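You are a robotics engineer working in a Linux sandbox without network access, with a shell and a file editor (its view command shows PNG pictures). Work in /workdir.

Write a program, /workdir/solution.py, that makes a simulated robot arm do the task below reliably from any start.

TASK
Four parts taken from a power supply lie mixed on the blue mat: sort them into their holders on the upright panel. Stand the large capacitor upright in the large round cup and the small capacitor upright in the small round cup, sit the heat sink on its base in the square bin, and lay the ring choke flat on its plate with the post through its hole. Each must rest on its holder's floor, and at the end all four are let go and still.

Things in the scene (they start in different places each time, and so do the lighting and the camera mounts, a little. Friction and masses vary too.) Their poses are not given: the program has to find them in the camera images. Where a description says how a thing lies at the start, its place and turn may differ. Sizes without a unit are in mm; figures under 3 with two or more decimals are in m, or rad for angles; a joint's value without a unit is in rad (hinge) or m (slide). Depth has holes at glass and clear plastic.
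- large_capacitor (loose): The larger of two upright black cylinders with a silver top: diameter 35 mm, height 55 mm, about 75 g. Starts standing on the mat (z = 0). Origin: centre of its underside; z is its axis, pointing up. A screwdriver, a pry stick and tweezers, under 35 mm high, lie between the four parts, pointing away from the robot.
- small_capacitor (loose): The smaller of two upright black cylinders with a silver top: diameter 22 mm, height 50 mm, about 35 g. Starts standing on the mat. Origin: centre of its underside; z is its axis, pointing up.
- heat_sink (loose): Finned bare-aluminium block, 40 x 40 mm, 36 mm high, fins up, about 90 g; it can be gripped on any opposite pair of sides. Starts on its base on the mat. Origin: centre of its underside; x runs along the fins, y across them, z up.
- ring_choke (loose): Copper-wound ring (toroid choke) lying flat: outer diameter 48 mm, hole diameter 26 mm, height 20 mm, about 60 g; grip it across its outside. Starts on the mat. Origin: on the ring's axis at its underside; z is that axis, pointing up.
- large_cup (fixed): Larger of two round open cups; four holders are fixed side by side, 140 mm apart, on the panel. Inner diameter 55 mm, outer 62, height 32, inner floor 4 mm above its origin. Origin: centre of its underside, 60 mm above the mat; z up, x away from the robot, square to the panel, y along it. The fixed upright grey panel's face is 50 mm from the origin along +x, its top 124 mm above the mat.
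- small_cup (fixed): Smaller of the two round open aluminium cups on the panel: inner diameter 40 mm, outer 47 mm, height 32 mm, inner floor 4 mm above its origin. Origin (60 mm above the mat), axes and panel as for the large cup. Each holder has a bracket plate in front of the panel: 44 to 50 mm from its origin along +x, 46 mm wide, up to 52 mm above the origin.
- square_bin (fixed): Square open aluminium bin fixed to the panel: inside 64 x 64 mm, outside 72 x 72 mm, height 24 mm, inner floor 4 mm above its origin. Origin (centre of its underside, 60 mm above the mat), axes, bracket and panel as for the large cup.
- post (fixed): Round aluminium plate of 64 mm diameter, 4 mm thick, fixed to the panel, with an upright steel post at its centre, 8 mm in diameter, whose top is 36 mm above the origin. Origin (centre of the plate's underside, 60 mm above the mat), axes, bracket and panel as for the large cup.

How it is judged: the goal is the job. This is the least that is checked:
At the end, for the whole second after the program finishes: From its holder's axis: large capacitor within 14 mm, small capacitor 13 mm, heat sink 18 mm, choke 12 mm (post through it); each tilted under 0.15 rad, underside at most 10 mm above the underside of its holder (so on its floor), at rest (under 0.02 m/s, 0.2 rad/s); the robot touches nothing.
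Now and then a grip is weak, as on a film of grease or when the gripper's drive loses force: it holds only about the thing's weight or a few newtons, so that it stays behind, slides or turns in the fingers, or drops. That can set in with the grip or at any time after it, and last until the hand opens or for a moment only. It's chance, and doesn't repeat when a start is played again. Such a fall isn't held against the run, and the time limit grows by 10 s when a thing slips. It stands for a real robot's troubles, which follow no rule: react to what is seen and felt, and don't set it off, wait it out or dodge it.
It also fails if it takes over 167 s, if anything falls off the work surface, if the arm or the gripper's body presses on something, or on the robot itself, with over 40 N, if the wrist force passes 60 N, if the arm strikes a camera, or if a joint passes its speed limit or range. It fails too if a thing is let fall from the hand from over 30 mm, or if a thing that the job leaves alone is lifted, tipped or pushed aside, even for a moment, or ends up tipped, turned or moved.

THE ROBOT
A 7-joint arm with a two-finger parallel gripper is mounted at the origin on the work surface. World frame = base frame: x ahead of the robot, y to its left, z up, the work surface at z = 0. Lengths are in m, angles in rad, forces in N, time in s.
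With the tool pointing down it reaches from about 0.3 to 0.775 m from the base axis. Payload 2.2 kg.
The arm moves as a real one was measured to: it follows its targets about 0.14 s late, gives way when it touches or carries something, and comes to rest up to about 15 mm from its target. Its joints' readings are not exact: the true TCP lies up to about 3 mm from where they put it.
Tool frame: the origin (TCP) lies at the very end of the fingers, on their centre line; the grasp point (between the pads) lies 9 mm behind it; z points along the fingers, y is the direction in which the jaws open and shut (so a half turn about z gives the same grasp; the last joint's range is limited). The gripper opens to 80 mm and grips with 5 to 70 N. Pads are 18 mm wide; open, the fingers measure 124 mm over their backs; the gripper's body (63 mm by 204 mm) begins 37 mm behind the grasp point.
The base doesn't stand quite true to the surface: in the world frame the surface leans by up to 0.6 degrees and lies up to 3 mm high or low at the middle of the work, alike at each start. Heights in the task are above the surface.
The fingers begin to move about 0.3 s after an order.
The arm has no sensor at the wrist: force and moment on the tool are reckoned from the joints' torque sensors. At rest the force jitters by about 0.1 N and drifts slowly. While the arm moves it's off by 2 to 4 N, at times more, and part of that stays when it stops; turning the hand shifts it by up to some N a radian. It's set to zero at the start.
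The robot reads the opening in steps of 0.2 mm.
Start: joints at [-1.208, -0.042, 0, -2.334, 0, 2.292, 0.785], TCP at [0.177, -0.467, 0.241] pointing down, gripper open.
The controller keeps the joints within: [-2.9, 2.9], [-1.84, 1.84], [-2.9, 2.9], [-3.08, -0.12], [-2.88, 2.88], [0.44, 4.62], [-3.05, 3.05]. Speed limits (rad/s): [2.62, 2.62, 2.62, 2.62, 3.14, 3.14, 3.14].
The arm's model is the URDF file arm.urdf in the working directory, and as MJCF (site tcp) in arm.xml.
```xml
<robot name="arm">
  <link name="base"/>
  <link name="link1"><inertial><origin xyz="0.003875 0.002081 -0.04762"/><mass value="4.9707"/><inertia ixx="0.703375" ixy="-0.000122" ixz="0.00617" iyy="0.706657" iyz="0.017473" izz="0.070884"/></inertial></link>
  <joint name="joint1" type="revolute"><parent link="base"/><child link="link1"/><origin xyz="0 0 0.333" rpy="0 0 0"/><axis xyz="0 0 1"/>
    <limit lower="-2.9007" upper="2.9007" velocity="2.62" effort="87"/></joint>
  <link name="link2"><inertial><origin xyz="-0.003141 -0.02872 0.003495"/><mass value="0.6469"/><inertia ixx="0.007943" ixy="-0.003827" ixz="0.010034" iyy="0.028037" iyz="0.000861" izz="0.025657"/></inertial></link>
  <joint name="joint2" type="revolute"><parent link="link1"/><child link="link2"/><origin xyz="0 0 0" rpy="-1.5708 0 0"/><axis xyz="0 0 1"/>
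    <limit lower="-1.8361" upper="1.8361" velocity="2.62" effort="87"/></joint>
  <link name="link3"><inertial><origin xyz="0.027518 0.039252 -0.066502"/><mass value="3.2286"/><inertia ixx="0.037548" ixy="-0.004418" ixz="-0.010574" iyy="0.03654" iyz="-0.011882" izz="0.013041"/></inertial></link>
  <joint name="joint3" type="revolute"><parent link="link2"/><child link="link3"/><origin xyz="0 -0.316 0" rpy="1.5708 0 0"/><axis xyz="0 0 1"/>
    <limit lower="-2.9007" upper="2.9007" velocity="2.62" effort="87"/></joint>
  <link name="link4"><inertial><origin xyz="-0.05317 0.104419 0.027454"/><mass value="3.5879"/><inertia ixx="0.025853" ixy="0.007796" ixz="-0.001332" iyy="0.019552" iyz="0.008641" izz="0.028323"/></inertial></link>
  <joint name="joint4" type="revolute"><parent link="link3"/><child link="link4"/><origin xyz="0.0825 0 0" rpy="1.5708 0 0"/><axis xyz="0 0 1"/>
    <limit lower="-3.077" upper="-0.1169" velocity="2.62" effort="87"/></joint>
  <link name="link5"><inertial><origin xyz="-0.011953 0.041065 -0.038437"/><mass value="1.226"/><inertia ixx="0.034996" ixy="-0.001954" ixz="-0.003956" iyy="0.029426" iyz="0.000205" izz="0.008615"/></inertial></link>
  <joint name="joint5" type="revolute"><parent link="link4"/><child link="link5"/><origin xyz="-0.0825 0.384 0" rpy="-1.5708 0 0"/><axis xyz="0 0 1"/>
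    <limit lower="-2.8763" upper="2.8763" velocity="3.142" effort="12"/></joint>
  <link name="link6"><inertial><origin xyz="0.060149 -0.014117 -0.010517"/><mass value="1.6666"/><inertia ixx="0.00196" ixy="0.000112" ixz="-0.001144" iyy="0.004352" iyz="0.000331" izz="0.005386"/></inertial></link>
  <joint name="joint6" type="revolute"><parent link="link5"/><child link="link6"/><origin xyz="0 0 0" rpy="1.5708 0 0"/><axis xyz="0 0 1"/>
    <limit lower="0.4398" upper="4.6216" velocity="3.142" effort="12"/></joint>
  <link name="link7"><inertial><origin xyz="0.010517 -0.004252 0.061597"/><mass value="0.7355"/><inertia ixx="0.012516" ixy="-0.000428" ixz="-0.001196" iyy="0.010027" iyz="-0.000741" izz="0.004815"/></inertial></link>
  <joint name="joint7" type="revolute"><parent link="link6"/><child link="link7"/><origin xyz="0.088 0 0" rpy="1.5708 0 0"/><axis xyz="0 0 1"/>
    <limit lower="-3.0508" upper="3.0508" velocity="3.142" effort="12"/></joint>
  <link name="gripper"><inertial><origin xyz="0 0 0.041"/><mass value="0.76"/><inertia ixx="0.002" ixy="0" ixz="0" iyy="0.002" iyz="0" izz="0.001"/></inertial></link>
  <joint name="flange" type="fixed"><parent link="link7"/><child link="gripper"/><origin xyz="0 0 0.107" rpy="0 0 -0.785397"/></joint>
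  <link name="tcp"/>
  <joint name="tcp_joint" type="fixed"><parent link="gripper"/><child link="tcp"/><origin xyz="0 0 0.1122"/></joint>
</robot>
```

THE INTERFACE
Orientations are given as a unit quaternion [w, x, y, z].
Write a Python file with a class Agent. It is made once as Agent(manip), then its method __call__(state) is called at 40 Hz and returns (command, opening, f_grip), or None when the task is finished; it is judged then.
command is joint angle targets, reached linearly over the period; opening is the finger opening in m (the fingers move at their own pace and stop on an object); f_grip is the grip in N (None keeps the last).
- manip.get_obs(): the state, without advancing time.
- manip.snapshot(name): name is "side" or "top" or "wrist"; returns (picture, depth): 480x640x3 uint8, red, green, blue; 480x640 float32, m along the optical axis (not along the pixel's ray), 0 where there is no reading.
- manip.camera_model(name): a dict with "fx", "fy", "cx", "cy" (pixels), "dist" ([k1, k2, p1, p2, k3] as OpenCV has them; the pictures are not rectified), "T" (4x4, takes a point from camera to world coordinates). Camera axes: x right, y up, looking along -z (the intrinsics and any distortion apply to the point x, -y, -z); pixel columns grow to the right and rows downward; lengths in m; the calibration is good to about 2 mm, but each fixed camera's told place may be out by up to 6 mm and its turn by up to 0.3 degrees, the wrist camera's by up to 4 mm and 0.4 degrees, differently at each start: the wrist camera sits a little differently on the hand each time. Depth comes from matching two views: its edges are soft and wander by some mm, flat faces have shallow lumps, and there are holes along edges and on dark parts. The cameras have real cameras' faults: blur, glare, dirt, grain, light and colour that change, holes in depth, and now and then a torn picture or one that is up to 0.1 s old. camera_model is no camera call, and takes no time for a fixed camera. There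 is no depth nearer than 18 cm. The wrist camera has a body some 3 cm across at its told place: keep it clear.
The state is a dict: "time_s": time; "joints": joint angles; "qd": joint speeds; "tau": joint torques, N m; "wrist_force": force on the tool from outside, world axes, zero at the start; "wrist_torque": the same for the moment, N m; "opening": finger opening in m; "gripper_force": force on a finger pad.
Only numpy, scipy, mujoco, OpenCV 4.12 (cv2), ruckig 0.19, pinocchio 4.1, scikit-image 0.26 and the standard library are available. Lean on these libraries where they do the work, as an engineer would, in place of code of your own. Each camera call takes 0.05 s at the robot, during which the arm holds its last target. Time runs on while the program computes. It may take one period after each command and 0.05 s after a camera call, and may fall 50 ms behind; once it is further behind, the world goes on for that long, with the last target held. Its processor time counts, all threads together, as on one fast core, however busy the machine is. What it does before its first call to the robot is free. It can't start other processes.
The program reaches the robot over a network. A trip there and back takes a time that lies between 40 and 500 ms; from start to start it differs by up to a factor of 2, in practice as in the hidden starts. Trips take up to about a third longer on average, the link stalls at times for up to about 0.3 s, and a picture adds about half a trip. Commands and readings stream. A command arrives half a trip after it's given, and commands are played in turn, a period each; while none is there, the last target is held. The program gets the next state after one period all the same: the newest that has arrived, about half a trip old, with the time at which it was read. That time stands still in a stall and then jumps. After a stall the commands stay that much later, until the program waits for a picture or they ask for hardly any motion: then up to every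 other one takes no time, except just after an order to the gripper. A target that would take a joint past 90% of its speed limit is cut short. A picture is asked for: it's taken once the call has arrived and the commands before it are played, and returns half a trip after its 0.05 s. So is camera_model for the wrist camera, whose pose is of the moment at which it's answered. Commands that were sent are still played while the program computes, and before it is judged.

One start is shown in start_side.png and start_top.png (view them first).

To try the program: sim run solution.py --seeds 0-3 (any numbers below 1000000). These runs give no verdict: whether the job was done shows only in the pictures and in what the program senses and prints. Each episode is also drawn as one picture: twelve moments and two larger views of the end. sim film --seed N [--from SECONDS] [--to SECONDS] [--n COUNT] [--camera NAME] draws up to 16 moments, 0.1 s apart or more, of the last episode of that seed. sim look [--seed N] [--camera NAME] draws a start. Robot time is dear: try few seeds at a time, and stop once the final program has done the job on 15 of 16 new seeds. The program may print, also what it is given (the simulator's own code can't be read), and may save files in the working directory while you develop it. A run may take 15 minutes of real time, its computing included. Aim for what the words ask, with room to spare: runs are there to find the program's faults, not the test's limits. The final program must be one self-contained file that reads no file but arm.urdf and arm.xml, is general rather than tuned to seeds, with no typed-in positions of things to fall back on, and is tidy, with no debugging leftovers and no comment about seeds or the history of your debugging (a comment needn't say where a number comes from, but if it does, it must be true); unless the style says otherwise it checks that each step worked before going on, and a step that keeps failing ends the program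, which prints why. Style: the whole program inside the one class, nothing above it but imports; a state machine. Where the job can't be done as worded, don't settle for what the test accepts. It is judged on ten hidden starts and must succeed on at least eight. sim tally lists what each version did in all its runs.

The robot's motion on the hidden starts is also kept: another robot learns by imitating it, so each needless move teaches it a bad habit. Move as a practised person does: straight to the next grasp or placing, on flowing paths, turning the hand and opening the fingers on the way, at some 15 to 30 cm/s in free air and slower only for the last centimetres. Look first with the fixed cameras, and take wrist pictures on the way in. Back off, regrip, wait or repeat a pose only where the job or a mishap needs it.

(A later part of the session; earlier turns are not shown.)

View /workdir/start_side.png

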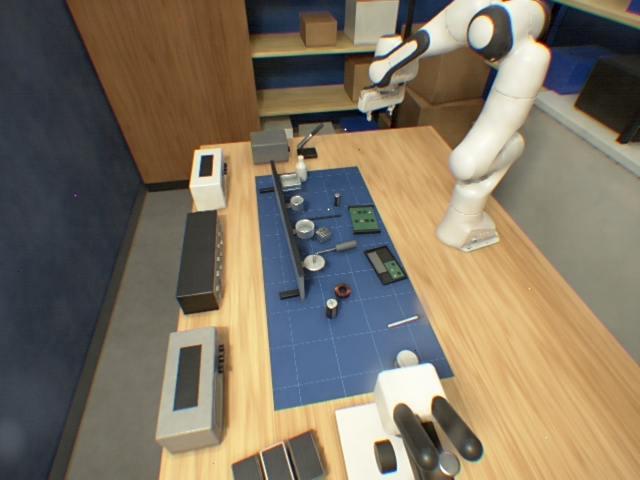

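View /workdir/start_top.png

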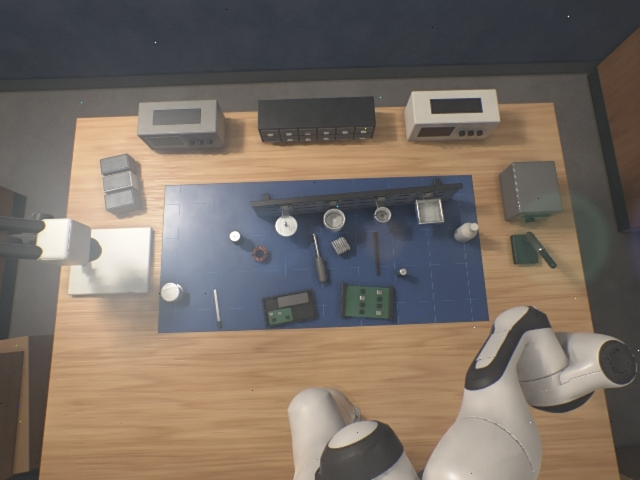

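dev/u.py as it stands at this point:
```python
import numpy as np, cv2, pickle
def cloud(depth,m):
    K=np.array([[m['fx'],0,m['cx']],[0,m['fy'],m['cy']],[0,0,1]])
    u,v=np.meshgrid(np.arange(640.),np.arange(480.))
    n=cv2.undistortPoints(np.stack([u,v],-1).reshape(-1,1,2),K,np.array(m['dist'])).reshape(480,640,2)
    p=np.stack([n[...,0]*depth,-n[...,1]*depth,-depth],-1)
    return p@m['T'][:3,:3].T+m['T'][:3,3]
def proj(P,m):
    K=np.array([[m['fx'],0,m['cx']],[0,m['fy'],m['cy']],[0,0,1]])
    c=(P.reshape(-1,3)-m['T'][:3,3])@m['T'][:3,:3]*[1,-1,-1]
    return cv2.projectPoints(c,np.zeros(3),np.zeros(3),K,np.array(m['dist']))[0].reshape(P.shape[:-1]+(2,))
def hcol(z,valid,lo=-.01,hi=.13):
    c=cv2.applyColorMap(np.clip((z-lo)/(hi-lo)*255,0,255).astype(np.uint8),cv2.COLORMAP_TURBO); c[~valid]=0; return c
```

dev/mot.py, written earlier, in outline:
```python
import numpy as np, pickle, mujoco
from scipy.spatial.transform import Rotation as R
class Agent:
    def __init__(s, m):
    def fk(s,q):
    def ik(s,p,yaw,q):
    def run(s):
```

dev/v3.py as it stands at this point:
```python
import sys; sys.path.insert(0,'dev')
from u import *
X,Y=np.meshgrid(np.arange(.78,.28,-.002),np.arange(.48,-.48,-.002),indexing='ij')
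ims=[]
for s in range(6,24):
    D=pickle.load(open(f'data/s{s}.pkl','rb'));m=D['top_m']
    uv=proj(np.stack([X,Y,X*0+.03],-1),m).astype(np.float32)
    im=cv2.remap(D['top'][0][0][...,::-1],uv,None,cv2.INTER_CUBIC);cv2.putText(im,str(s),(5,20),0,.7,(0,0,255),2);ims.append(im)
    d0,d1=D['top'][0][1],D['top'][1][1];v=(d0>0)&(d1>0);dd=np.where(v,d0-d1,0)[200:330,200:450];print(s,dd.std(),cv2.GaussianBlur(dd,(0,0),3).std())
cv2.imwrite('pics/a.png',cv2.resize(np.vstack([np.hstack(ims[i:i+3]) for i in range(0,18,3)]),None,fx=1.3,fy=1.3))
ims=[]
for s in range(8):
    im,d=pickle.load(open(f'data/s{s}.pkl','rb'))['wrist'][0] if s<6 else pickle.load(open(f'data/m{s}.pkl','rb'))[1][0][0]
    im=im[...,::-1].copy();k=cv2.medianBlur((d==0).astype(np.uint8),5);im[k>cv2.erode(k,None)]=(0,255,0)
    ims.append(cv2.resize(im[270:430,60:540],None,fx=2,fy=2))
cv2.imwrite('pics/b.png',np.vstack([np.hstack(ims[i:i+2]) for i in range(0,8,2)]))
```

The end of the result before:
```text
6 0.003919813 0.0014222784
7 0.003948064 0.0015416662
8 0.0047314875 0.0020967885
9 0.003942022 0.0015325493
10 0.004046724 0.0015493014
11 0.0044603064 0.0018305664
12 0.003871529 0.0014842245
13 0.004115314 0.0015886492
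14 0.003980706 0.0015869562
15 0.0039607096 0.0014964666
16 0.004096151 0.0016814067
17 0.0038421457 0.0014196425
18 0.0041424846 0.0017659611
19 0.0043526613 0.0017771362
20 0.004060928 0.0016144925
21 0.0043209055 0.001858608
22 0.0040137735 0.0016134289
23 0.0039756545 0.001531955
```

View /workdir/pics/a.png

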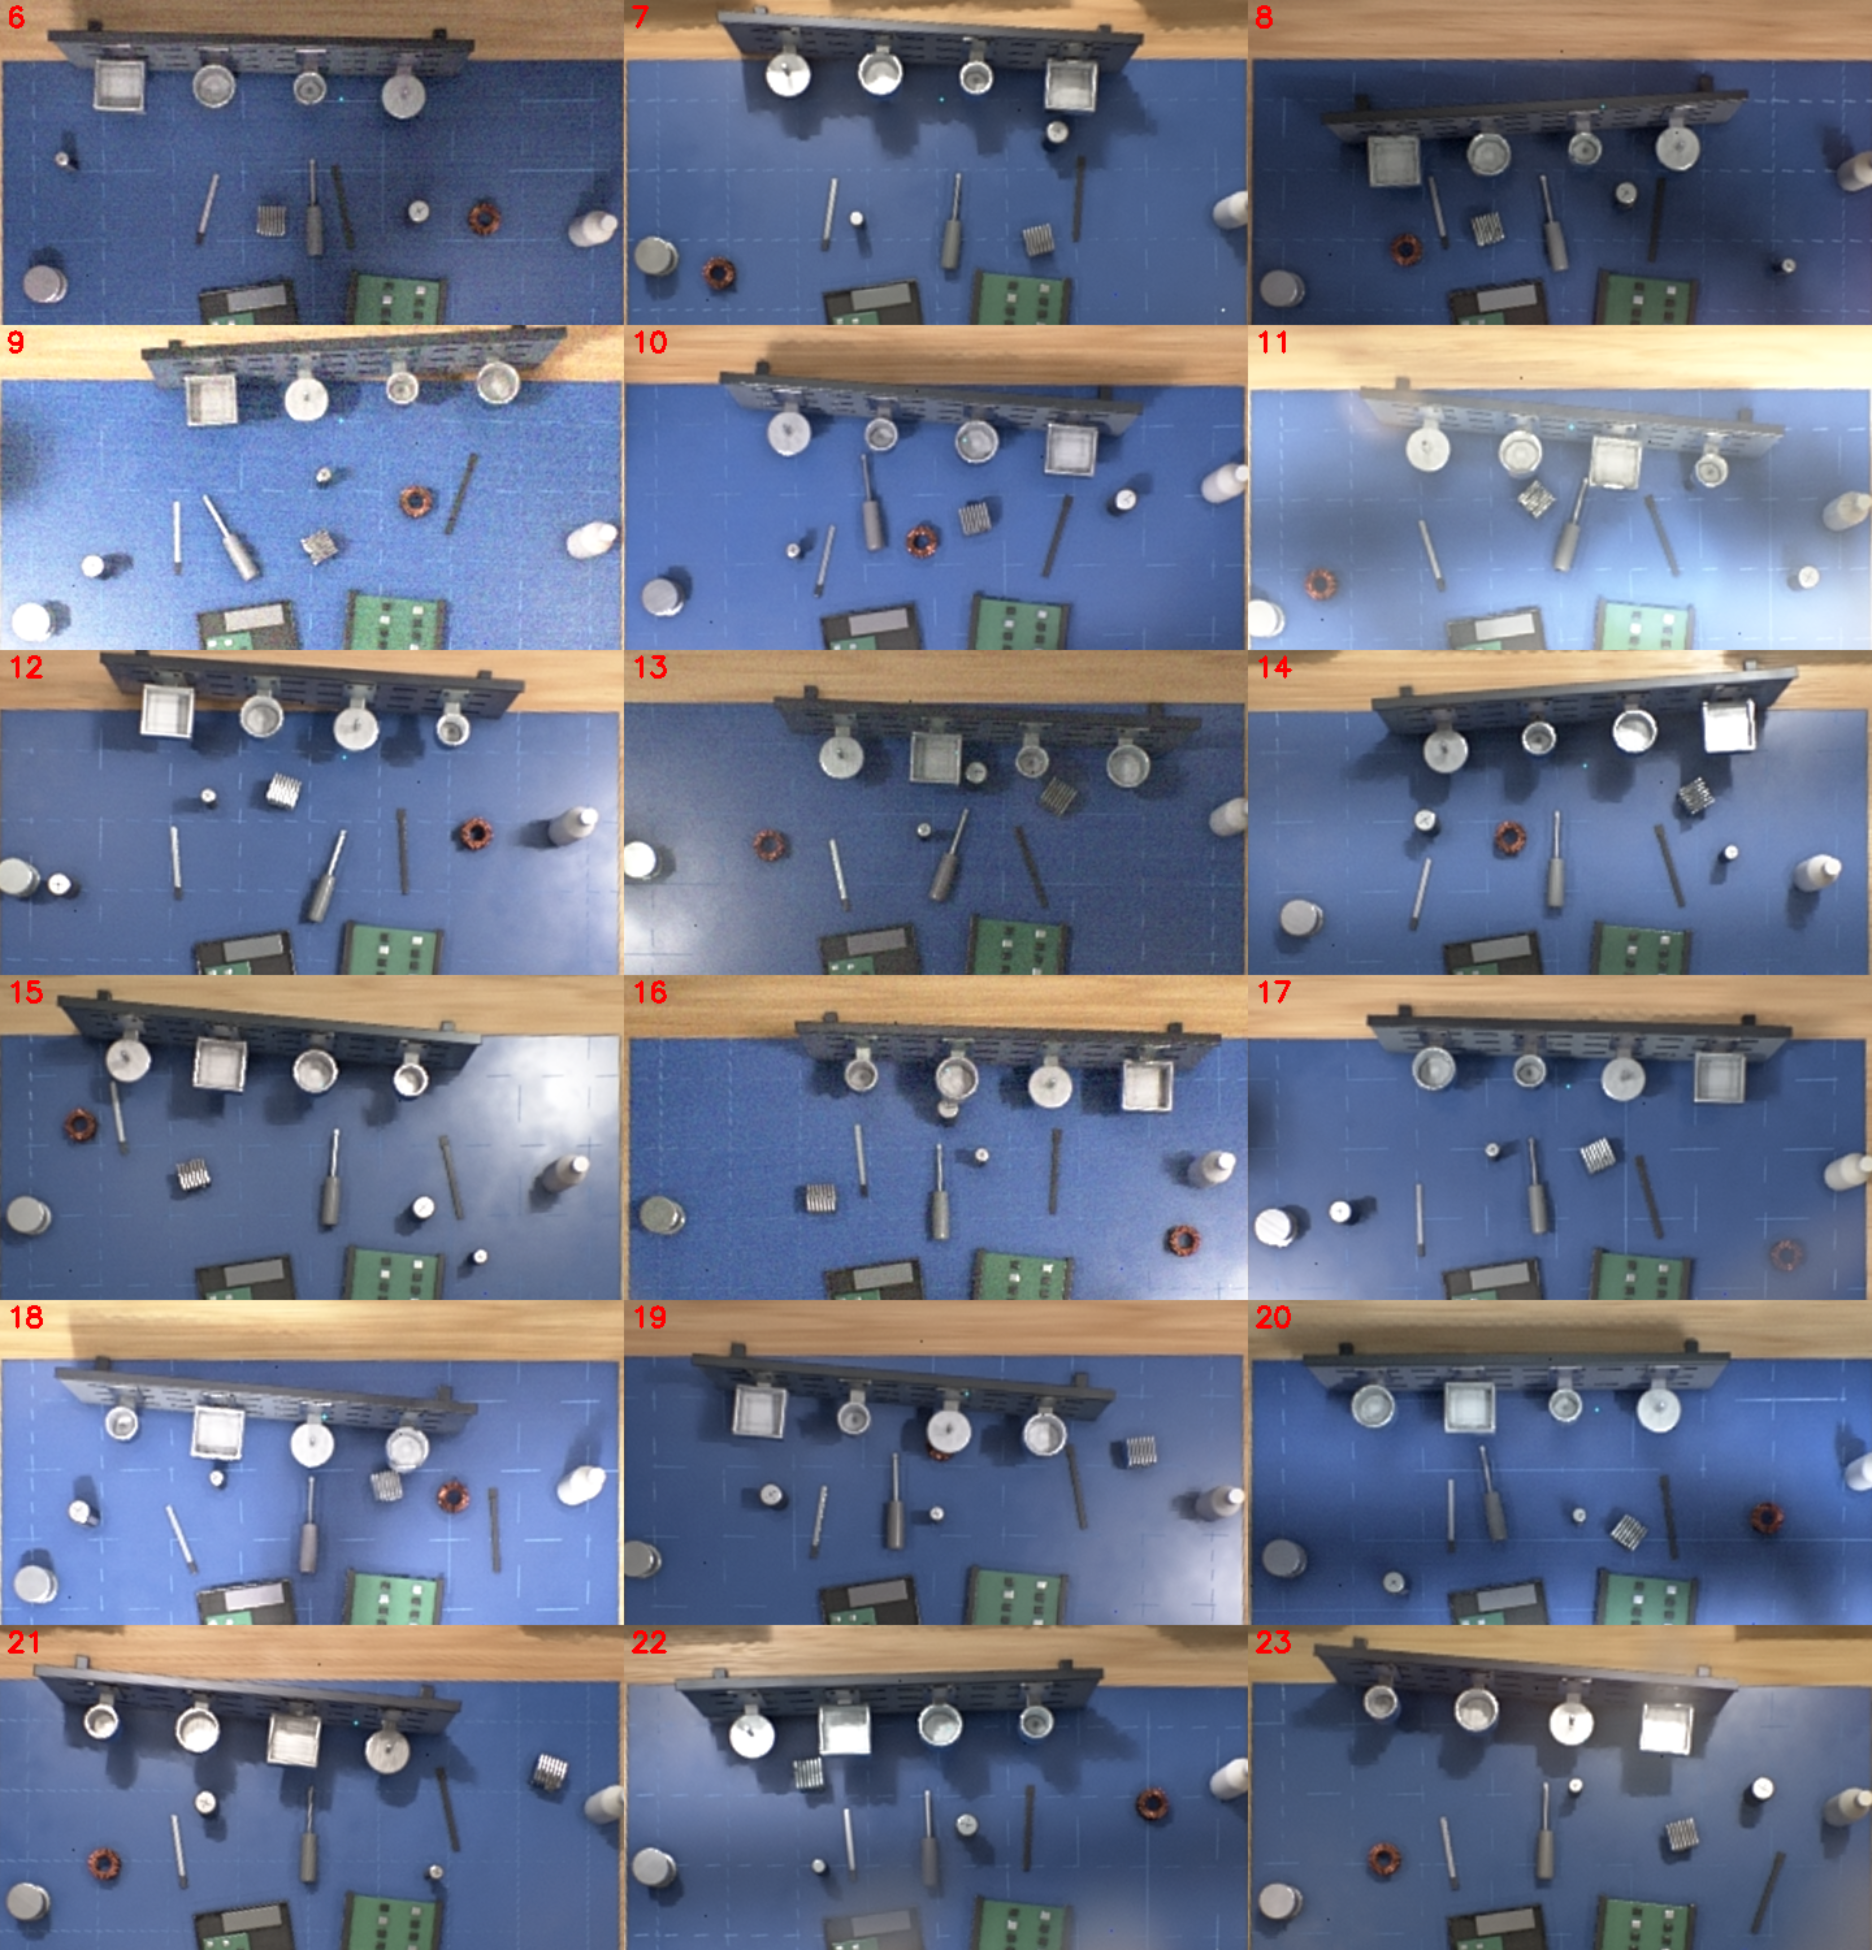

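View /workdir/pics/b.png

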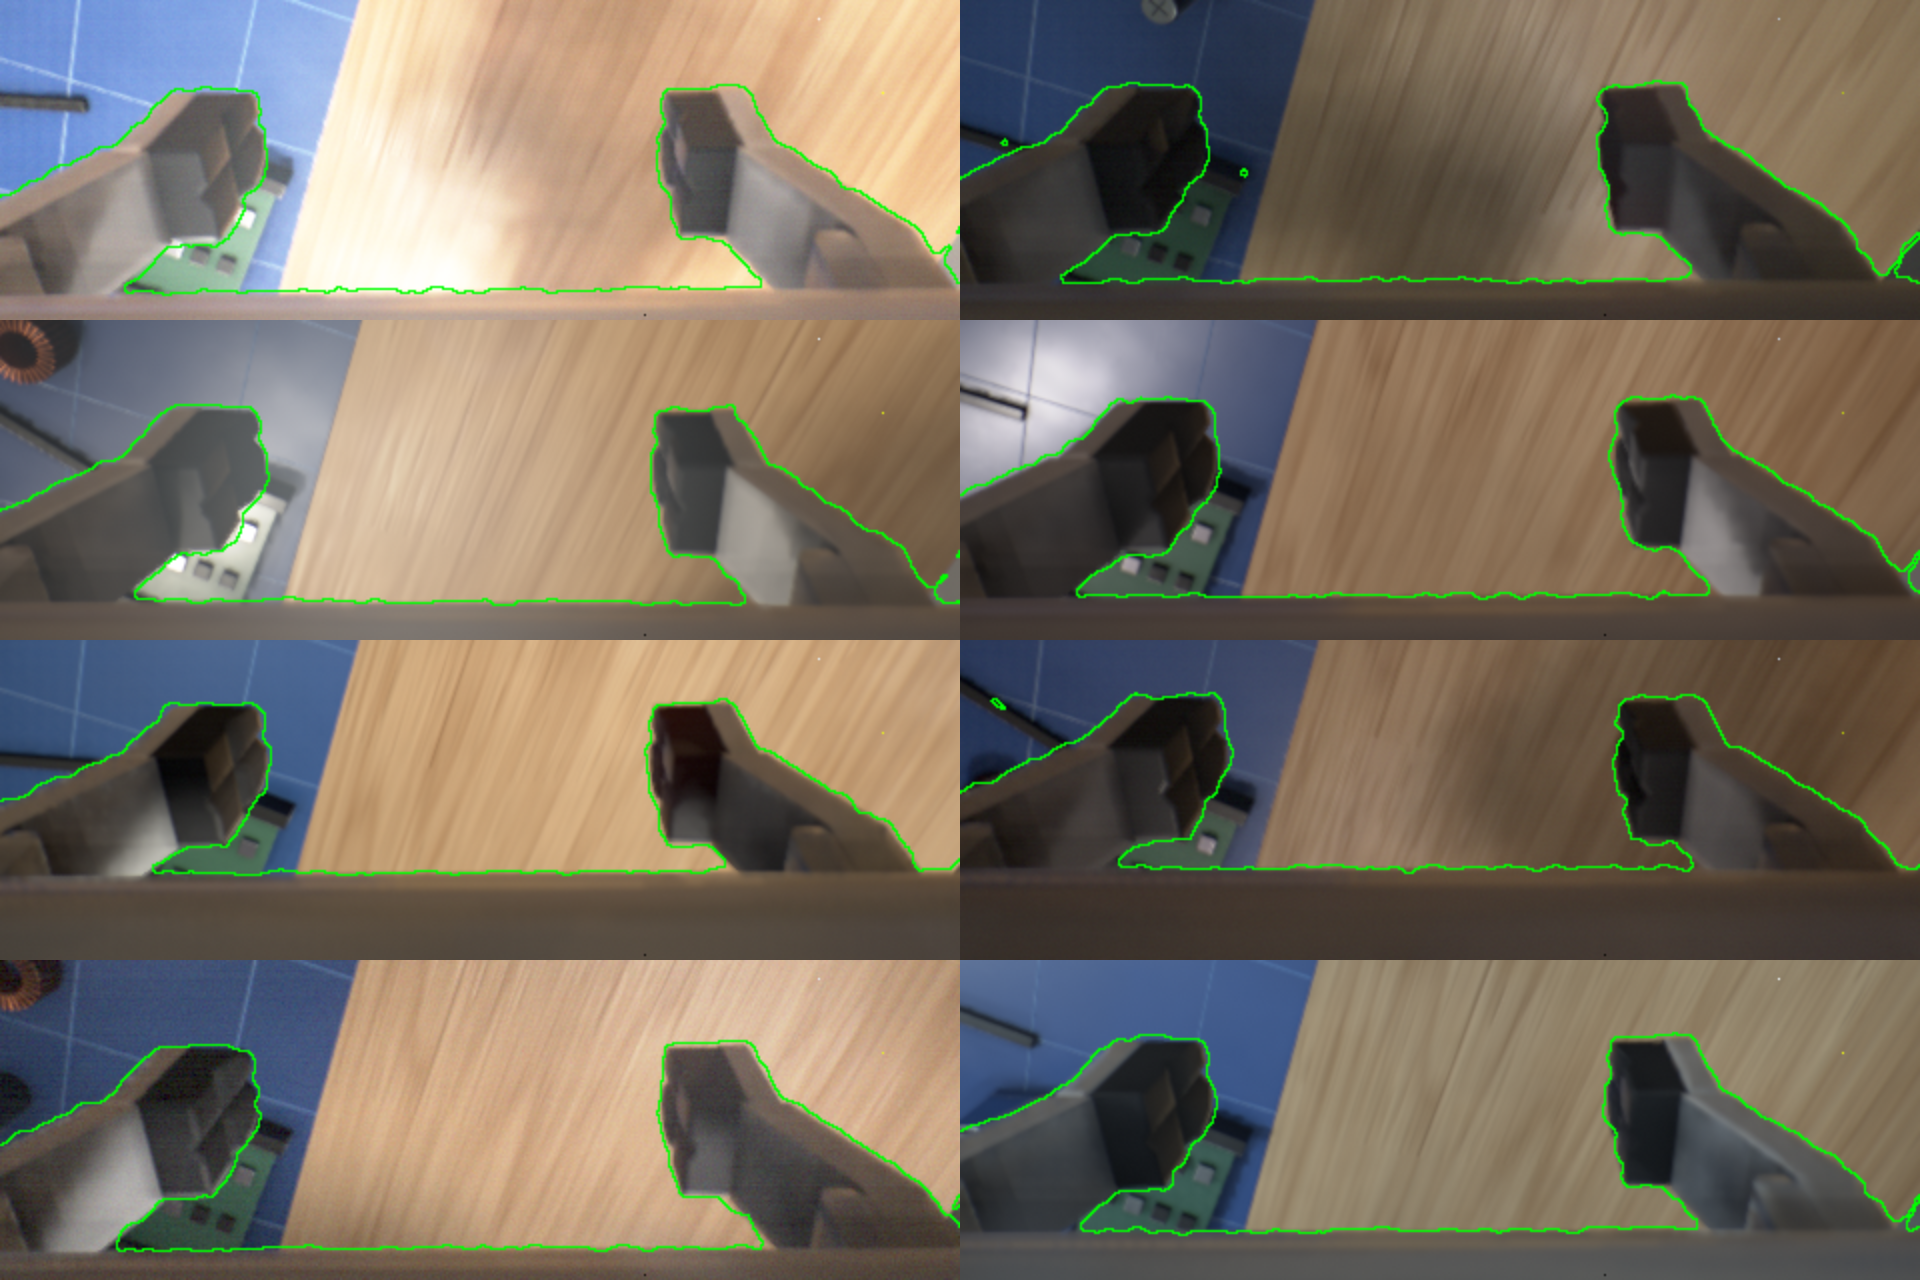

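```bash
cd /workdir; cat > dev/p1.py <<'E'
import sys; sys.path.insert(0,'dev')
from u import *
from scipy import ndimage as ni
np.set_printoptions(precision=1,suppress=True,linewidth=200)
def prep(s):
    D=pickle.load(open(f'data/s{s}.pkl','rb'));m=D['top_m']
    ds=np.array([d for _,d in D['top']]);d=ds.sum(0)/np.maximum((ds>0).sum(0),1);im=np.mean([i for i,_ in D['top']],0).astype(np.float32)
    P=cloud(d,m);r=np.hypot(P[...,0],P[...,1]);ok=(d>0)&(r>.3)&(r<.82)&(P[...,0]>.25)
    p=P[ok&(abs(P[...,2])<.04)][::7];A=np.c_[p[:,:2],np.ones(len(p))];k=np.ones(len(p),bool)
    for t in(.012,.006,.005): c=np.linalg.lstsq(A[k],p[k,2])[0];k=abs(A@c-p[:,2])<t
    o=m['T'][:3,3];P=o+(P-o)*(o[2]/(o[2]-P[...,:2]@c[:2]-c[2]))[...,None]
    return im,P,ok,m,c
if __name__=='__main__':
  ims=[]
  for s in range(24):
    im,P,ok,m,c=prep(s)
    L,n=ni.label(ok&(P[...,2]>.1)&(P[...,2]<.14));b=max(range(1,n+1),key=lambda i:np.ptp(P[L==i][:,1]))
    p=P[L==b];vx,vy,x0,y0=cv2.fitLine(p[:,:2].astype(np.float32),cv2.DIST_HUBER,0,.001,.001).ravel()
    ey=np.array([vx,vy])*np.sign(vy);ex=np.array([ey[1],-ey[0]]);o=np.array([x0,y0]);v=(p[:,:2]-o)@ey;lo,hi=np.percentile(v,[.5,99.5]);o=o+ey*(lo+hi)/2-.05*ex
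    Q=P[ok];u=(Q[:,:2]-o)@ex;v=(Q[:,:2]-o)@ey;h=Q[:,2];f=[]
    for k in range(4):
        w=v-(k-1.5)*.14;a=(h>.05)&(u<.02)&(u>-.045)&(abs(w)<.045);r=np.hypot(u,w)
        f.append((a.sum(),np.percentile(h[a&(r>.014)],75)*1e3,w[a].mean()*1e3,np.percentile(u[a],2)*1e3))
    f=np.array(f);print(s,c*1e3,o*1e3,'%.0f'%((hi-lo)*1e3),*f[np.argsort(f[:,0]+200*(f[:,1]==f[:,1].min()))])
  for s in range(8):
    im,d=pickle.load(open(f'data/s{s}.pkl','rb'))['wrist'][0] if s<6 else pickle.load(open(f'data/m{s}.pkl','rb'))[1][0][0]
    k=cv2.medianBlur((d==0).astype(np.uint8),5);L,n=ni.label(k);k=L==L[-5,290]
    top=k.argmax(0);edge=top[230:350].mean();t0=top[150:260].min()
    rows=k[t0+14:t0+38];l=290-rows[:,290::-1].argmax(1).mean();r=290+rows[:,290:].argmax(1).mean()
    print(s,np.array([edge,top[int(l)-36:int(l)-12].mean(),top[int(r)+12:int(r)+36].mean(),l,r,r-l]))
E
python dev/p1.py; sim look --seed 11 --camera side; sim look --seed 11 --camera foo
```

```text
0 [-7.1  2.8 13.5] [633.8 -11.3] 593 [191.   71.   -2.1 -20.5] [281.   70.7   2.3 -25.6] [428.   67.5   1.6 -32.9] [274.   62.6  -0.  -28.8]
1 [-8.7  6.2  7.5] [557.3 110. ] 589 [193.   70.9   4.9 -22.5] [279.   68.3  -0.6 -25.4] [440.   65.5   0.8 -34.8] [251.   65.    4.7 -26.1]
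2 [-2.2  1.7 12.4] [ 576.7 -127. ] 595 [170.   70.8   0.  -21.2] [307.   69.   -1.9 -31.2] [436.   64.6   3.4 -34.9] [271.   64.3   2.3 -31.5]
3 [-4.5 -1.7  6.9] [639.   -5.7] 589 [190.   70.7   1.9 -21.9] [271.   69.1   0.7 -28.2] [445.   66.    3.8 -38.4] [254.   64.7  -0.  -29.1]
4 [-5.8  3.8 -2.3] [644.1  56.5] 581 [190.   73.4   0.8 -22. ] [269.   70.4  -2.6 -29. ] [219.   60.8   1.3 -25.5] [422.   66.8  -0.3 -36.1]
5 [-5.8  2.8 -6.5] [648.1  27.6] 590 [185.   75.4  -1.3 -16.1] [301.   71.3   4.  -30.6] [419.   65.7  -0.1 -34.1] [220.   64.1  -0.9 -25.8]
6 [-4.3  0.2  0.6] [631.6  74.2] 583 [175.   70.1  -1.2 -24.4] [284.   68.5   0.8 -30.4] [215.   61.8  -0.6 -23.4] [437.   65.    3.  -33.8]
7 [-0.8  1.2 -5.4] [645.5  12.3] 588 [207.   70.1  -1.  -23.5] [268.   68.9  -1.5 -29.5] [233.   63.1  -2.4 -22.5] [467.   67.2  -1.6 -39.3]
8 [-8.3  0.2  9.5] [536.7  38.7] 593 [179.   68.7  -6.1 -22.3] [296.   67.7   0.3 -29.6] [268.   64.4  -1.4 -26.7] [469.   68.5  -2.3 -36. ]
9 [-4.2  0.8  9.9] [660.9 -61.7] 585 [173.   72.5  -0.2 -21.3] [278.   69.8  -2.3 -29.8] [414.   68.4   2.4 -36.6] [248.   65.5  -0.8 -25.6]
10 [-6.1  5.8 -1.4] [593.5  12. ] 591 [158.   72.   -0.5 -20.4] [270.   68.8  -0.8 -30. ] [403.   66.4  -1.4 -33.9] [223.   63.2  -1.4 -28.7]
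11 [-8.5  0.9  1.6] [565.1 -12.9] 591 [187.   71.8   0.6 -18.9] [298.   68.5   1.5 -32. ] [430.   67.8  -0.1 -36.2] [247.   64.7   3.9 -25.5]
12 [-4.5  4.4  7.8] [655.    3.5] 583 [184.   72.    0.4 -20.5] [289.   69.2   2.4 -25.9] [428.   68.1   3.  -31.4] [271.   64.7   3.3 -28.4]
13 [0.3 4.4 5.6] [600.4 -67.2] 592 [181.   71.4  -4.3 -17.7] [283.   69.7  -7.4 -28.6] [438.   65.3  -0.9 -37. ] [253.   64.8  -1.  -27.6]
14 [-6.4  0.3  6.6] [634.4 -36.9] 590 [192.   71.4  -1.4 -21. ] [291.   69.6  -0.1 -28.3] [218.   63.1   0.2 -23.4] [462.   68.1  -4.  -37.6]
15 [-8.1  4.4  9.2] [624.1  68.8] 593 [190.   71.5  -3.7 -24.6] [274.   68.9   1.  -31. ] [423.   66.6   1.2 -38.8] [255.   65.9  -1.7 -28. ]
16 [-7.4 -2.1  3.4] [ 603.3 -102.6] 585 [179.   70.5   4.4 -21.1] [310.   68.8   3.8 -39.7] [224.   64.1   3.9 -27.1] [434.   66.7  -1.1 -33.9]
17 [-7.9  4.3 11. ] [617.7 -22.3] 588 [193.   70.   -0.1 -22.3] [300.   70.1   2.  -31.4] [242.   63.   -2.1 -28.4] [458.   67.8  -2.9 -37.8]
18 [-6.7  5.7 -0.2] [561.2  74.8] 585 [181.   72.4  -3.3 -24.2] [281.   67.6  -4.8 -29.7] [450.   66.1  -2.6 -37. ] [254.   62.5  -1.7 -27.4]
19 [-2.4  3.  -5.1] [581.3  51.4] 583 [171.   68.1   1.5 -22.9] [295.   68.9  -0.6 -28.5] [454.   66.5   4.1 -38.4] [282.   63.2  -1.3 -30.2]
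20 [-7.5 -2.7  9.7] [605.1  65.7] 595 [199.   72.   -1.8 -27.3] [306.   71.7   1.7 -30.2] [211.   63.4  -1.  -25.8] [415.   66.6   3.5 -33.3]
21 [-2.   6.1 -3.1] [599.3  99. ] 589 [211.   71.5   5.6 -26.5] [293.   70.2   1.9 -30. ] [399.   63.9  -2.2 -35.4] [286.   63.3  -1.3 -28.8]
22 [-3.4  3.4  6.1] [609.5  66.7] 589 [198.   70.9  -5.8 -23.8] [300.   69.6  -2.5 -30.8] [241.   64.7  -1.9 -23.6] [443.   66.3  -0.2 -37.6]
23 [-4.4  3.6  1. ] [627.5  52.4] 584 [193.   70.3   5.5 -19.8] [270.   67.1   3.8 -27.5] [408.   65.4   0.8 -31.2] [217.   64.5   2.3 -24.1]
0 [414.5 313.8 313.3 191.6 389.3 197.8]
1 [409.3 312.  311.5 182.4 379.9 197.5]
2 [410.3 312.4 314.1 192.  385.8 193.8]
3 [407.1 308.9 308.3 188.4 385.8 197.3]
4 [385.8 301.6 301.  193.6 383.4 189.8]
5 [383.2 297.3 297.9 194.1 388.  194. ]
6 [413.2 312.1 310.8 188.2 389.6 201.5]
7 [404.5 307.7 307.5 185.7 383.  197.2]
picture: /workdir/pics/look_1.png
refused: cameras: side, top, wrist
```

```bash
cd /workdir; cat > dev/p2.py <<'E'
import sys; sys.path.insert(0,'dev')
from u import *
from mot import Agent
from scipy import ndimage as ni
from scipy.optimize import least_squares
np.set_printoptions(precision=1,suppress=True,linewidth=200)
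A=Agent(None)
def one(im,d,m,q,op):
    p,R=A.fk(q);T=np.eye(4);T[:3,:3]=R;T[:3,3]=p;M=np.linalg.inv(T)@m['T']
    k=cv2.medianBlur((d==0).astype(np.uint8),5);L,n=ni.label(k);k=L==L[-5,290]
    top=k.argmax(0);edge=top[230:350].mean();t0=top[150:260].min()
    rows=k[t0+14:t0+38];l=290-rows[:,290::-1].argmax(1).mean();r=290+rows[:,290:].argmax(1).mean()
    f=np.array([edge,top[int(l)-36:int(l)-12].mean(),top[int(r)+12:int(r)+36].mean(),l,r])
    X=np.array([[.0215,0,-.0507],[.0085,-.047,0],[.0085,.047,0],[0,-.0395,0],[0,.0395,0]])
    res=lambda x:proj(X-x,dict(m,T=M))[range(5),[1,1,1,0,0]]-f
    s=least_squares(res,np.zeros(3),x_scale=.001);M[:3,3]+=s.x
    P=cloud(d,dict(m,T=T@M));p=P[(d>0)&(d<.45)&(abs(P[...,2])<.02)][::7];c0=p.mean(0);B=np.c_[p[:,:2]-T[:2,3],np.ones(len(p))];k=np.ones(len(p),bool)
    for t in(.006,.003,.002,1): c=np.linalg.lstsq(B[k],p[k,2])[0];k=abs(B@c-p[:,2])<t
    print(s.x*1e3,s.fun,T[:3,3]*1e3,c*1e3,np.median(abs(B@c-p[:,2]))*1e3)
for s in range(6):
    D=pickle.load(open(f'data/s{s}.pkl','rb'));one(*D['wrist'][0],D['wrist_m'],D['st']['joints'],.08)
for s in (6,7,0):
  for i,(a,o,m,o2) in enumerate(pickle.load(open(f'data/m{s}.pkl','rb'))[1]):
    if o['opening']>.079: one(*a,m,o2['joints'],.08)
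E
python dev/p2.py
```

```text
[ 3.1 -1.1  1.6] [ 0.3 -0.4 -0.2  0.3 -0.3] [ 177.4 -467.4  240.8] [4.5 7.6 3.5] 0.5590193081041568
[2.7 2.7 1. ] [ 0.6 -0.6 -0.5  0.6 -0.6] [ 177.4 -467.4  240.8] [0.6 6.5 3.9] 0.5603053755690727
[ 4.3 -0.1 -0.2] [ 0.2  0.8 -1.3  0.2 -0.2] [ 177.5 -467.4  240.8] [-3.4  3.  -0.2] 0.5679807373249814
[1.4 0.2 1.4] [-0.2  0.1  0.3 -0.2  0.2] [ 177.4 -467.4  240.8] [1.8 7.4 5. ] 0.548643440849365
[ 1.3  0.3 -3.2] [-0.2  0.1  0.4 -0.2  0.2] [ 177.5 -467.4  240.8] [0.4 6.9 5.2] 0.5658344552657074
[-1.4 -1.1 -1.3] [-0.4  0.9 -0.  -0.4  0.4] [ 177.4 -467.4  240.8] [-1.   3.9  2.4] 0.5659604173619027
[ 1.3 -0.7  2.9] [ 0.5 -1.  -0.   0.5 -0.5] [ 177.4 -467.4  240.8] [1.  7.  3.5] 0.5560914290802365
[1.1 1.4 1.2] [-0.1  0.2  0.1 -0.1  0.1] [ 177.4 -467.4  240.8] [-2.8  7.8  2.6] 0.5642933261403493
[ 3.6 -0.9  1.2] [ 0.3 -0.1 -0.5  0.3 -0.3] [ 475.6 -196.4  158.6] [-4.6 11.3  3. ] 0.5505693613975453
[ 3.6 -1.2  1.3] [ 0.5 -0.3 -0.7  0.5 -0.5] [454.5  29.3 112.1] [-9.9  7.1  3. ] 0.527151026614278
[ 3.7 -1.2  1.3] [ 0.5 -0.3 -0.6  0.5 -0.5] [416.1 247.1 139.5] [-8.5  9.6  3.7] 0.5270222910639425
[ 3.7 -1.1  1.3] [ 0.7 -0.8 -0.5  0.7 -0.7] [415.2 246.8  89.5] [-9.7  9.8  3.5] 0.4684585377663442
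```

```bash
cd /workdir; cat > dev/p3.py <<'E'
import sys; sys.path.insert(0,'dev')
from p1 import *
import time
K={'L':(.0175,.055,0),'S':(.011,.05,0),'H':(.0225,.032,0),'R':(.024,.02,.013)}
X,Y=np.meshgrid(np.arange(.26,.78,.003),np.arange(-.5,.5,.003),indexing='ij')
g=np.arange(-12,13)*.003;rr=np.hypot(*np.meshgrid(g,g));ims=[]
F=lambda a,k:cv2.filter2D(a.astype(np.float32),-1,k.astype(np.float32))
for s in range(24):
    im,P,ok,m,c=prep(s)
    L,n=ni.label(ok&(P[...,2]>.1)&(P[...,2]<.14));b=max(range(1,n+1),key=lambda i:np.ptp(P[L==i][:,1]))
    p=P[L==b];vx,vy,x0,y0=cv2.fitLine(p[:,:2].astype(np.float32),cv2.DIST_HUBER,0,.001,.001).ravel()
    ey=np.array([vx,vy])*np.sign(vy);ex=np.array([ey[1],-ey[0]]);o=np.array([x0,y0]);v=(p[:,:2]-o)@ey;lo,hi=np.percentile(v,[.5,99.5]);o=o+ey*(lo+hi)/2-.05*ex
    e=m['T'][:3,3];Q=e+(P-e)*((.07-e[2])/(P[...,2]-e[2]-1e-9))[...,None];u=(Q[...,:2]-o)@ex;v=(Q[...,:2]-o)@ey
    w=(v%.14)-.07;rack=(abs(v)<.32)&((u>.02)|((np.maximum(abs(u),abs(w))<.042)&ni.binary_dilation(P[...,2]>.058,iterations=3)))
    V=ok&~rack;out=[]
    lg=np.log(im+8);st=np.dstack([P[...,2],lg[...,0],lg[...,0]-lg[...,1],np.ones_like(V)])*V[...,None]
    uv=proj(np.stack([X,Y,X*0+.04],-1),m).astype(np.float32);S=cv2.remap(st.astype(np.float32),uv,None,cv2.INTER_LINEAR);H,G,Rd,W=S.transpose(2,0,1)
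    vis=cv2.resize(cv2.remap(im[...,::-1].astype(np.uint8),uv,None,cv2.INTER_LINEAR)[::-1,::-1],None,fx=1.5,fy=1.5)
    mean=lambda a,k:F(a,k)/np.maximum(F(W,k),.25*k.sum())
    for k,(r,h,ho) in K.items():
        T=ni.gaussian_filter(h*np.clip((r-rr)/.003+.5,0,1)*(rr>=ho),1.6);win=rr<r+.012
        err=np.sqrt(np.maximum(F(H*H/np.maximum(W,1e-3),win)-2*F(H,T*win)+F(W,T*T*win),0)/np.maximum(F(W,T*T*win),1e-9))
        ins=(rr<r-.001)&(rr>=ho);outs=(rr>r+.003)&(rr<r+.009)
        C=Rd if ho else G
        con=mean(C,ins)-mean(C,outs)
        sc=np.where(F(W,ins)>.55*ins.sum(),1-err+np.minimum(con*(3 if ho else 1),.5),-9)
        i,j=np.unravel_index(sc.argmax(),sc.shape);b=sc[i,j];t='%s %.2f (%.2f %.2f)'%(k,b,err[i,j],con[i,j])
        cv2.putText(vis,k,(int((X.shape[1]-j)*1.5)+8,int((X.shape[0]-i)*1.5)+5),0,.5,(0,255,255),2)
        sc[np.hypot(X-X[i,j],Y-Y[i,j])<.03]=-9;i,j=np.unravel_index(sc.argmax(),sc.shape);out.append(t+' 2nd %.2f (%.2f %.2f)'%(sc[i,j],err[i,j],con[i,j]))
    print(s,*out,sep=' | ');cv2.putText(vis,str(s),(5,20),0,.7,(0,0,255),2);ims.append(vis)
cv2.imwrite('pics/a.png',np.vstack([np.hstack(ims[i:i+4]) for i in range(0,24,4)]))
E
python dev/p3.py
```

View /workdir/pics/a.png

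```text
0 | L 1.31 (0.19 0.83) 2nd 0.81 (0.56 0.37) | S 1.18 (0.32 0.90) 2nd 0.91 (0.59 0.58) | H 1.10 (0.26 0.36) 2nd 1.00 (0.50 0.53) | R 1.23 (0.27 0.22) 2nd 0.63 (0.57 0.07)
1 | L 1.29 (0.21 0.70) 2nd 0.83 (0.53 0.35) | S 1.29 (0.21 0.66) 2nd 0.85 (0.56 0.41) | H 1.14 (0.29 0.43) 2nd 0.94 (0.48 0.42) | R 1.13 (0.37 0.45) 2nd 0.69 (0.81 0.18)
2 | L 1.18 (0.32 1.15) 2nd 0.93 (0.57 0.53) | S 1.28 (0.22 0.97) 2nd 1.03 (0.47 2.82) | H 1.08 (0.42 0.68) 2nd 0.96 (0.54 0.80) | R 1.21 (0.29 0.50) 2nd 0.68 (0.82 0.17)
3 | L 1.12 (0.38 0.80) 2nd 0.93 (0.52 0.44) | S 1.34 (0.16 0.74) 2nd 0.94 (0.56 0.57) | H 1.25 (0.25 0.52) 2nd 0.93 (0.56 0.49) | R 1.14 (0.36 0.43) 2nd 0.67 (0.75 0.14)
4 | L 1.18 (0.32 0.97) 2nd 1.02 (0.45 0.47) | S 1.32 (0.18 0.65) 2nd 1.03 (0.47 0.75) | H 1.28 (0.22 0.62) 2nd 0.96 (0.54 0.49) | R 1.19 (0.31 0.47) 2nd 0.64 (0.83 0.16)
5 | L 1.28 (0.22 0.77) 2nd 0.77 (0.45 0.22) | S 1.04 (0.46 0.51) 2nd 1.03 (0.44 0.46) | H 1.18 (0.22 0.40) 2nd 0.91 (0.50 0.41) | R 1.19 (0.31 0.44) 2nd 0.66 (0.63 0.10)
6 | L 1.24 (0.26 0.89) 2nd 0.90 (0.54 0.44) | S 1.07 (0.43 0.52) 2nd 0.86 (0.58 0.44) | H 1.06 (0.35 0.42) 2nd 0.95 (0.55 0.52) | R 1.14 (0.36 0.39) 2nd 0.63 (0.59 0.07)
7 | L 1.20 (0.30 1.27) 2nd 0.85 (0.54 0.39) | S 1.19 (0.31 0.90) 2nd 1.02 (0.48 0.57) | H 1.22 (0.28 0.50) 2nd 0.84 (0.66 0.61) | R 1.17 (0.33 0.48) 2nd 0.56 (0.79 0.12)
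8 | L 1.32 (0.18 1.11) 2nd 0.87 (0.57 0.44) | S 1.23 (0.27 0.66) 2nd 0.93 (0.57 0.50) | H 1.16 (0.34 0.64) 2nd 1.02 (0.48 0.73) | R 1.24 (0.26 0.55) 2nd 0.64 (0.86 0.17)
9 | L 1.20 (0.30 0.54) 2nd 0.85 (0.48 0.33) | S 1.13 (0.37 0.63) 2nd 0.92 (0.58 0.51) | H 1.22 (0.26 0.47) 2nd 0.75 (0.58 0.32) | R 1.22 (0.28 0.41) 2nd 0.58 (0.65 0.08)
10 | L 1.12 (0.38 0.84) 2nd 0.83 (0.55 0.38) | S 1.08 (0.42 0.54) 2nd 0.88 (0.60 0.48) | H 1.14 (0.34 0.48) 2nd 0.89 (0.61 0.53) | R 1.08 (0.42 0.50) 2nd 0.66 (0.66 0.10)
11 | L 0.85 (0.43 0.28) 2nd 0.78 (0.48 0.27) | S 0.67 (0.59 0.26) 2nd 0.62 (0.60 0.23) | H 1.13 (0.26 0.39) 2nd 0.58 (0.57 0.15) | R 1.08 (0.42 0.27) 2nd 0.50 (0.65 0.05)
12 | L 1.21 (0.29 0.87) 2nd 1.00 (0.50 0.54) | S 1.17 (0.33 0.96) 2nd 0.98 (0.52 0.50) | H 1.21 (0.29 0.83) 2nd 0.94 (0.56 0.62) | R 1.16 (0.34 0.46) 2nd 0.64 (0.70 0.11)
13 | L 1.31 (0.19 0.79) 2nd 0.73 (0.48 0.21) | S 1.17 (0.33 0.61) 2nd 0.81 (0.63 0.44) | H 1.06 (0.44 0.54) 2nd 0.84 (0.42 0.27) | R 1.22 (0.28 0.29) 2nd 0.58 (0.61 0.06)
14 | L 1.23 (0.27 0.63) 2nd 0.83 (0.50 0.33) | S 1.10 (0.40 0.60) 2nd 0.89 (0.54 0.43) | H 1.22 (0.28 0.50) 2nd 0.96 (0.53 0.49) | R 1.11 (0.39 0.40) 2nd 0.58 (0.84 0.14)
15 | L 1.22 (0.28 0.80) 2nd 0.95 (0.55 0.56) | S 1.14 (0.36 0.95) 2nd 0.89 (0.53 0.42) | H 1.14 (0.36 0.64) 2nd 0.93 (0.57 0.52) | R 1.02 (0.48 0.44) 2nd 0.62 (0.65 0.09)
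16 | L 1.34 (0.16 0.64) 2nd 0.93 (0.57 0.52) | S 1.25 (0.25 0.74) 2nd 0.97 (0.53 0.50) | H 1.14 (0.36 0.62) 2nd 0.85 (0.43 0.28) | R 1.18 (0.32 0.39) 2nd 0.67 (0.83 0.18)
17 | L 1.24 (0.26 0.97) 2nd 1.00 (0.50 0.50) | S 1.20 (0.30 0.80) 2nd 0.85 (0.61 0.46) | H 1.22 (0.28 0.68) 2nd 1.02 (0.48 0.54) | R 1.17 (0.33 0.17) 2nd 0.64 (0.56 0.07)
18 | L 1.26 (0.24 0.76) 2nd 0.91 (0.47 0.38) | S 1.22 (0.28 0.52) 2nd 0.87 (0.59 0.46) | H 1.24 (0.24 0.48) 2nd 1.01 (0.49 0.51) | R 0.95 (0.55 0.40) 2nd 0.61 (0.59 0.07)
19 | L 1.32 (0.18 0.95) 2nd 0.89 (0.41 0.30) | S 1.34 (0.16 0.80) 2nd 0.88 (0.60 0.48) | H 1.15 (0.29 0.44) 2nd 1.06 (0.44 0.52) | R 0.61 (0.76 0.12) 2nd 0.57 (0.73 0.10)
20 | L 1.31 (0.19 0.74) 2nd 0.90 (0.58 0.47) | S 1.14 (0.36 0.74) 2nd 0.76 (0.74 0.51) | H 1.16 (0.34 0.59) 2nd 1.02 (0.47 0.49) | R 1.15 (0.35 0.44) 2nd 0.63 (0.87 0.16)
21 | L 1.30 (0.20 0.92) 2nd 1.00 (0.50 0.56) | S 1.20 (0.20 0.40) 2nd 0.83 (0.55 0.38) | H 1.19 (0.30 0.49) 2nd 0.98 (0.51 0.49) | R 1.10 (0.40 0.50) 2nd 0.56 (0.94 0.17)
22 | L 1.30 (0.20 0.79) 2nd 0.91 (0.53 0.44) | S 1.26 (0.24 0.83) 2nd 0.81 (0.69 0.54) | H 1.17 (0.33 0.51) 2nd 0.96 (0.54 0.50) | R 1.15 (0.35 0.46) 2nd 0.63 (0.87 0.18)
23 | L 1.10 (0.40 0.64) 2nd 0.90 (0.56 0.46) | S 1.20 (0.30 0.74) 2nd 0.85 (0.61 0.46) | H 1.27 (0.23 0.51) 2nd 0.88 (0.62 0.53) | R 1.10 (0.40 0.50) 2nd 0.61 (0.67 0.09)
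```

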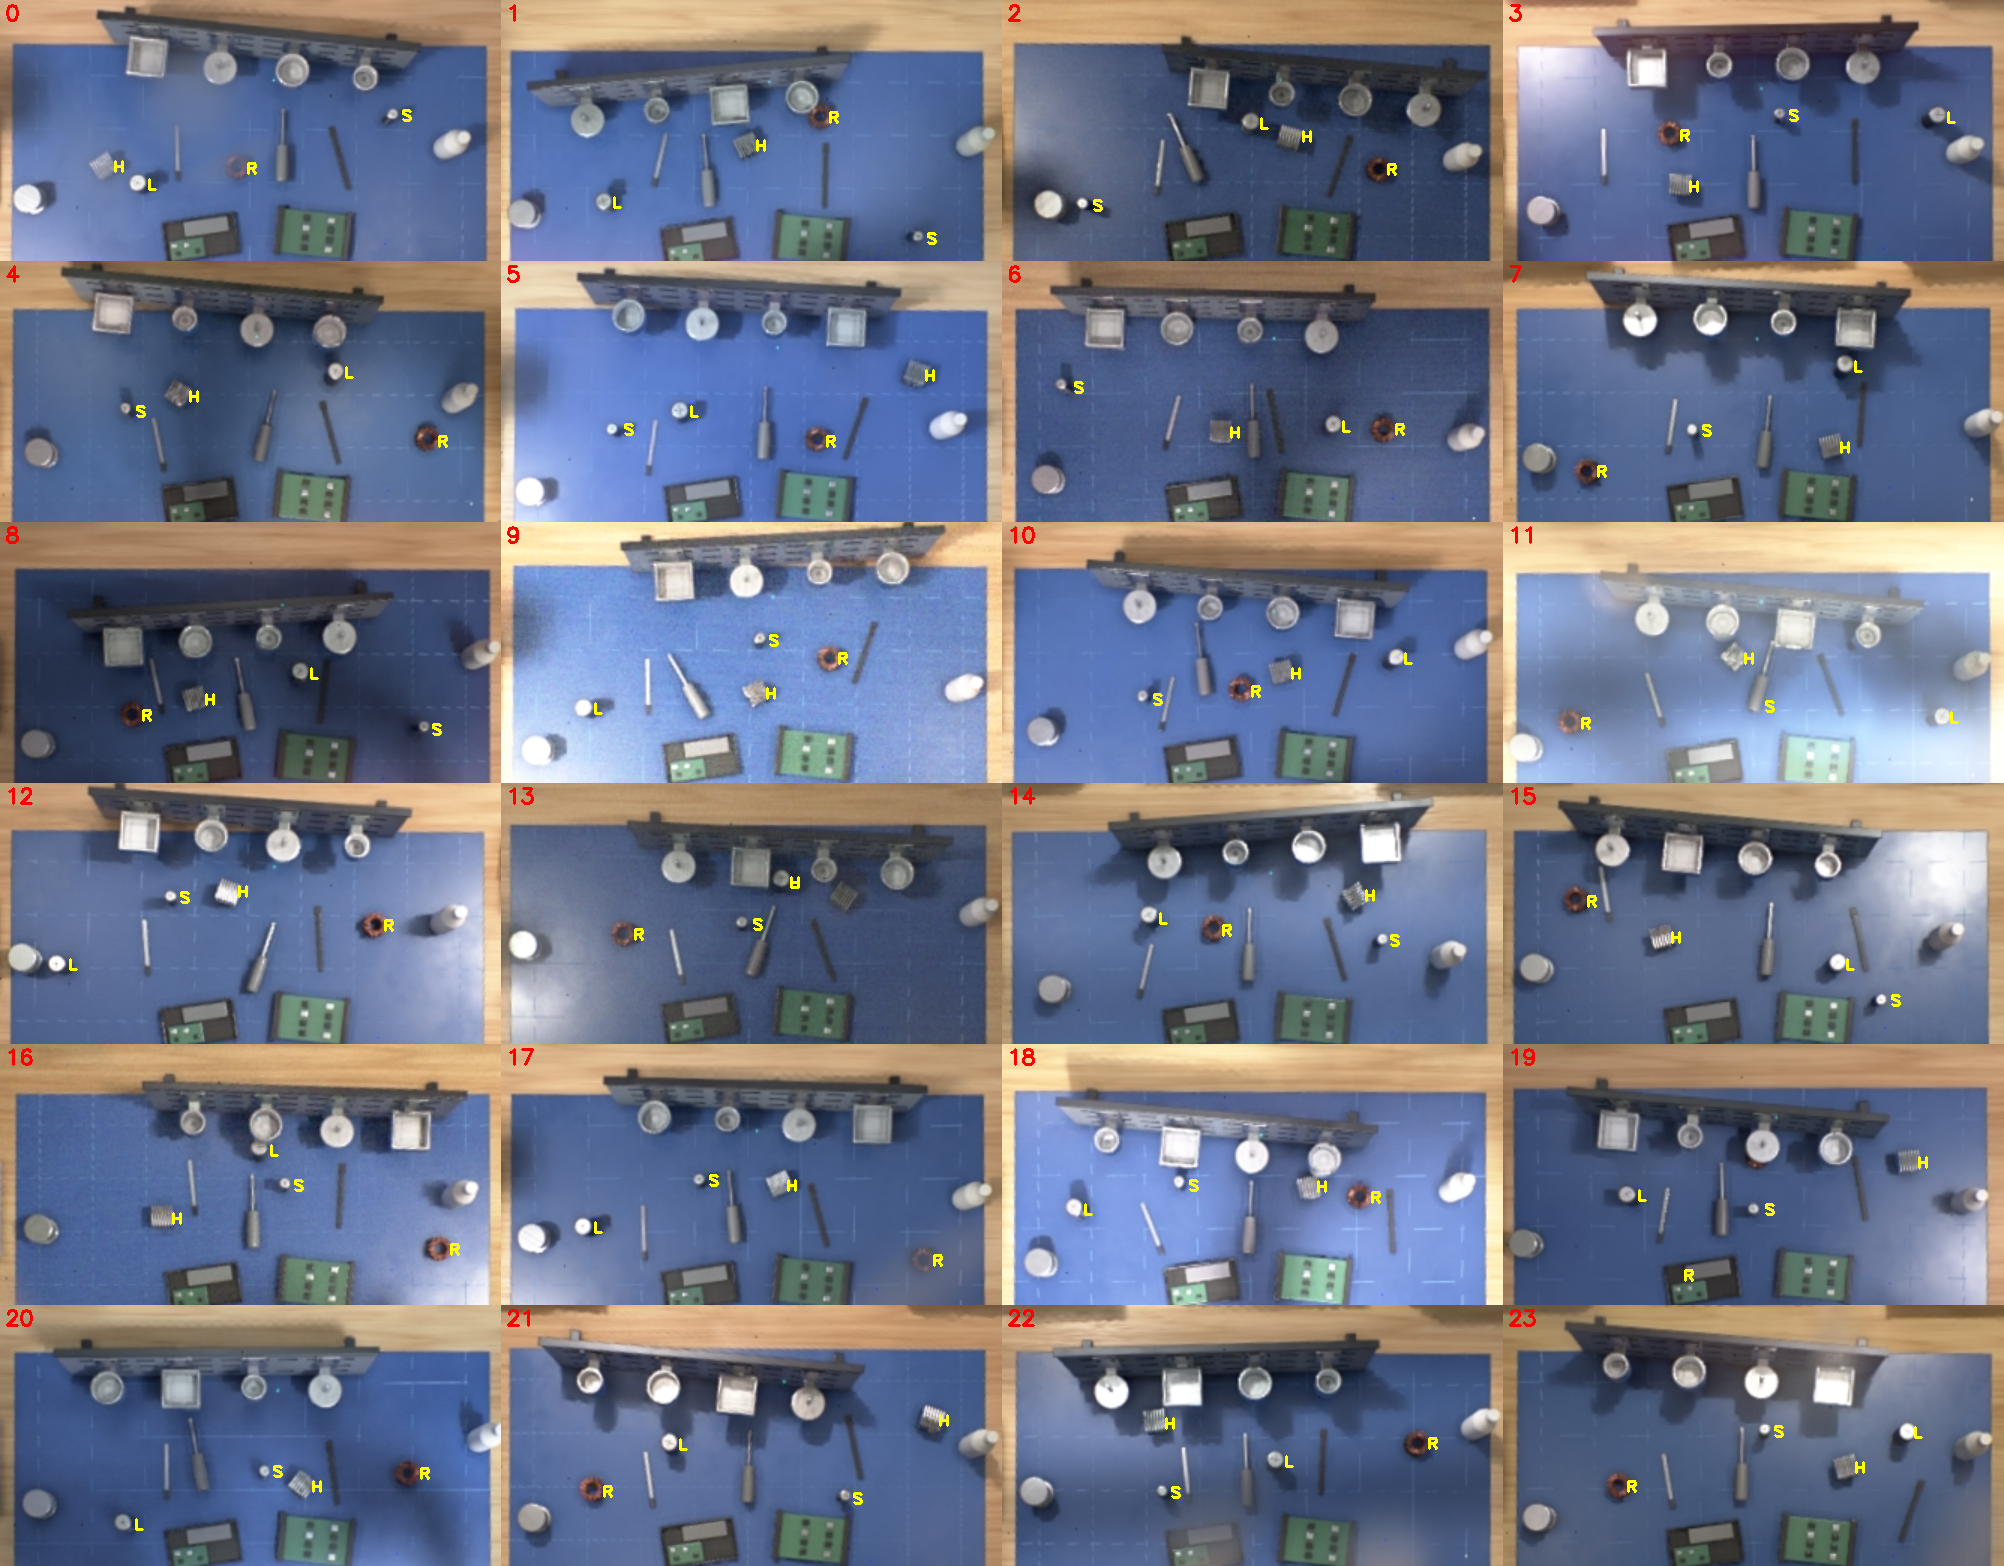

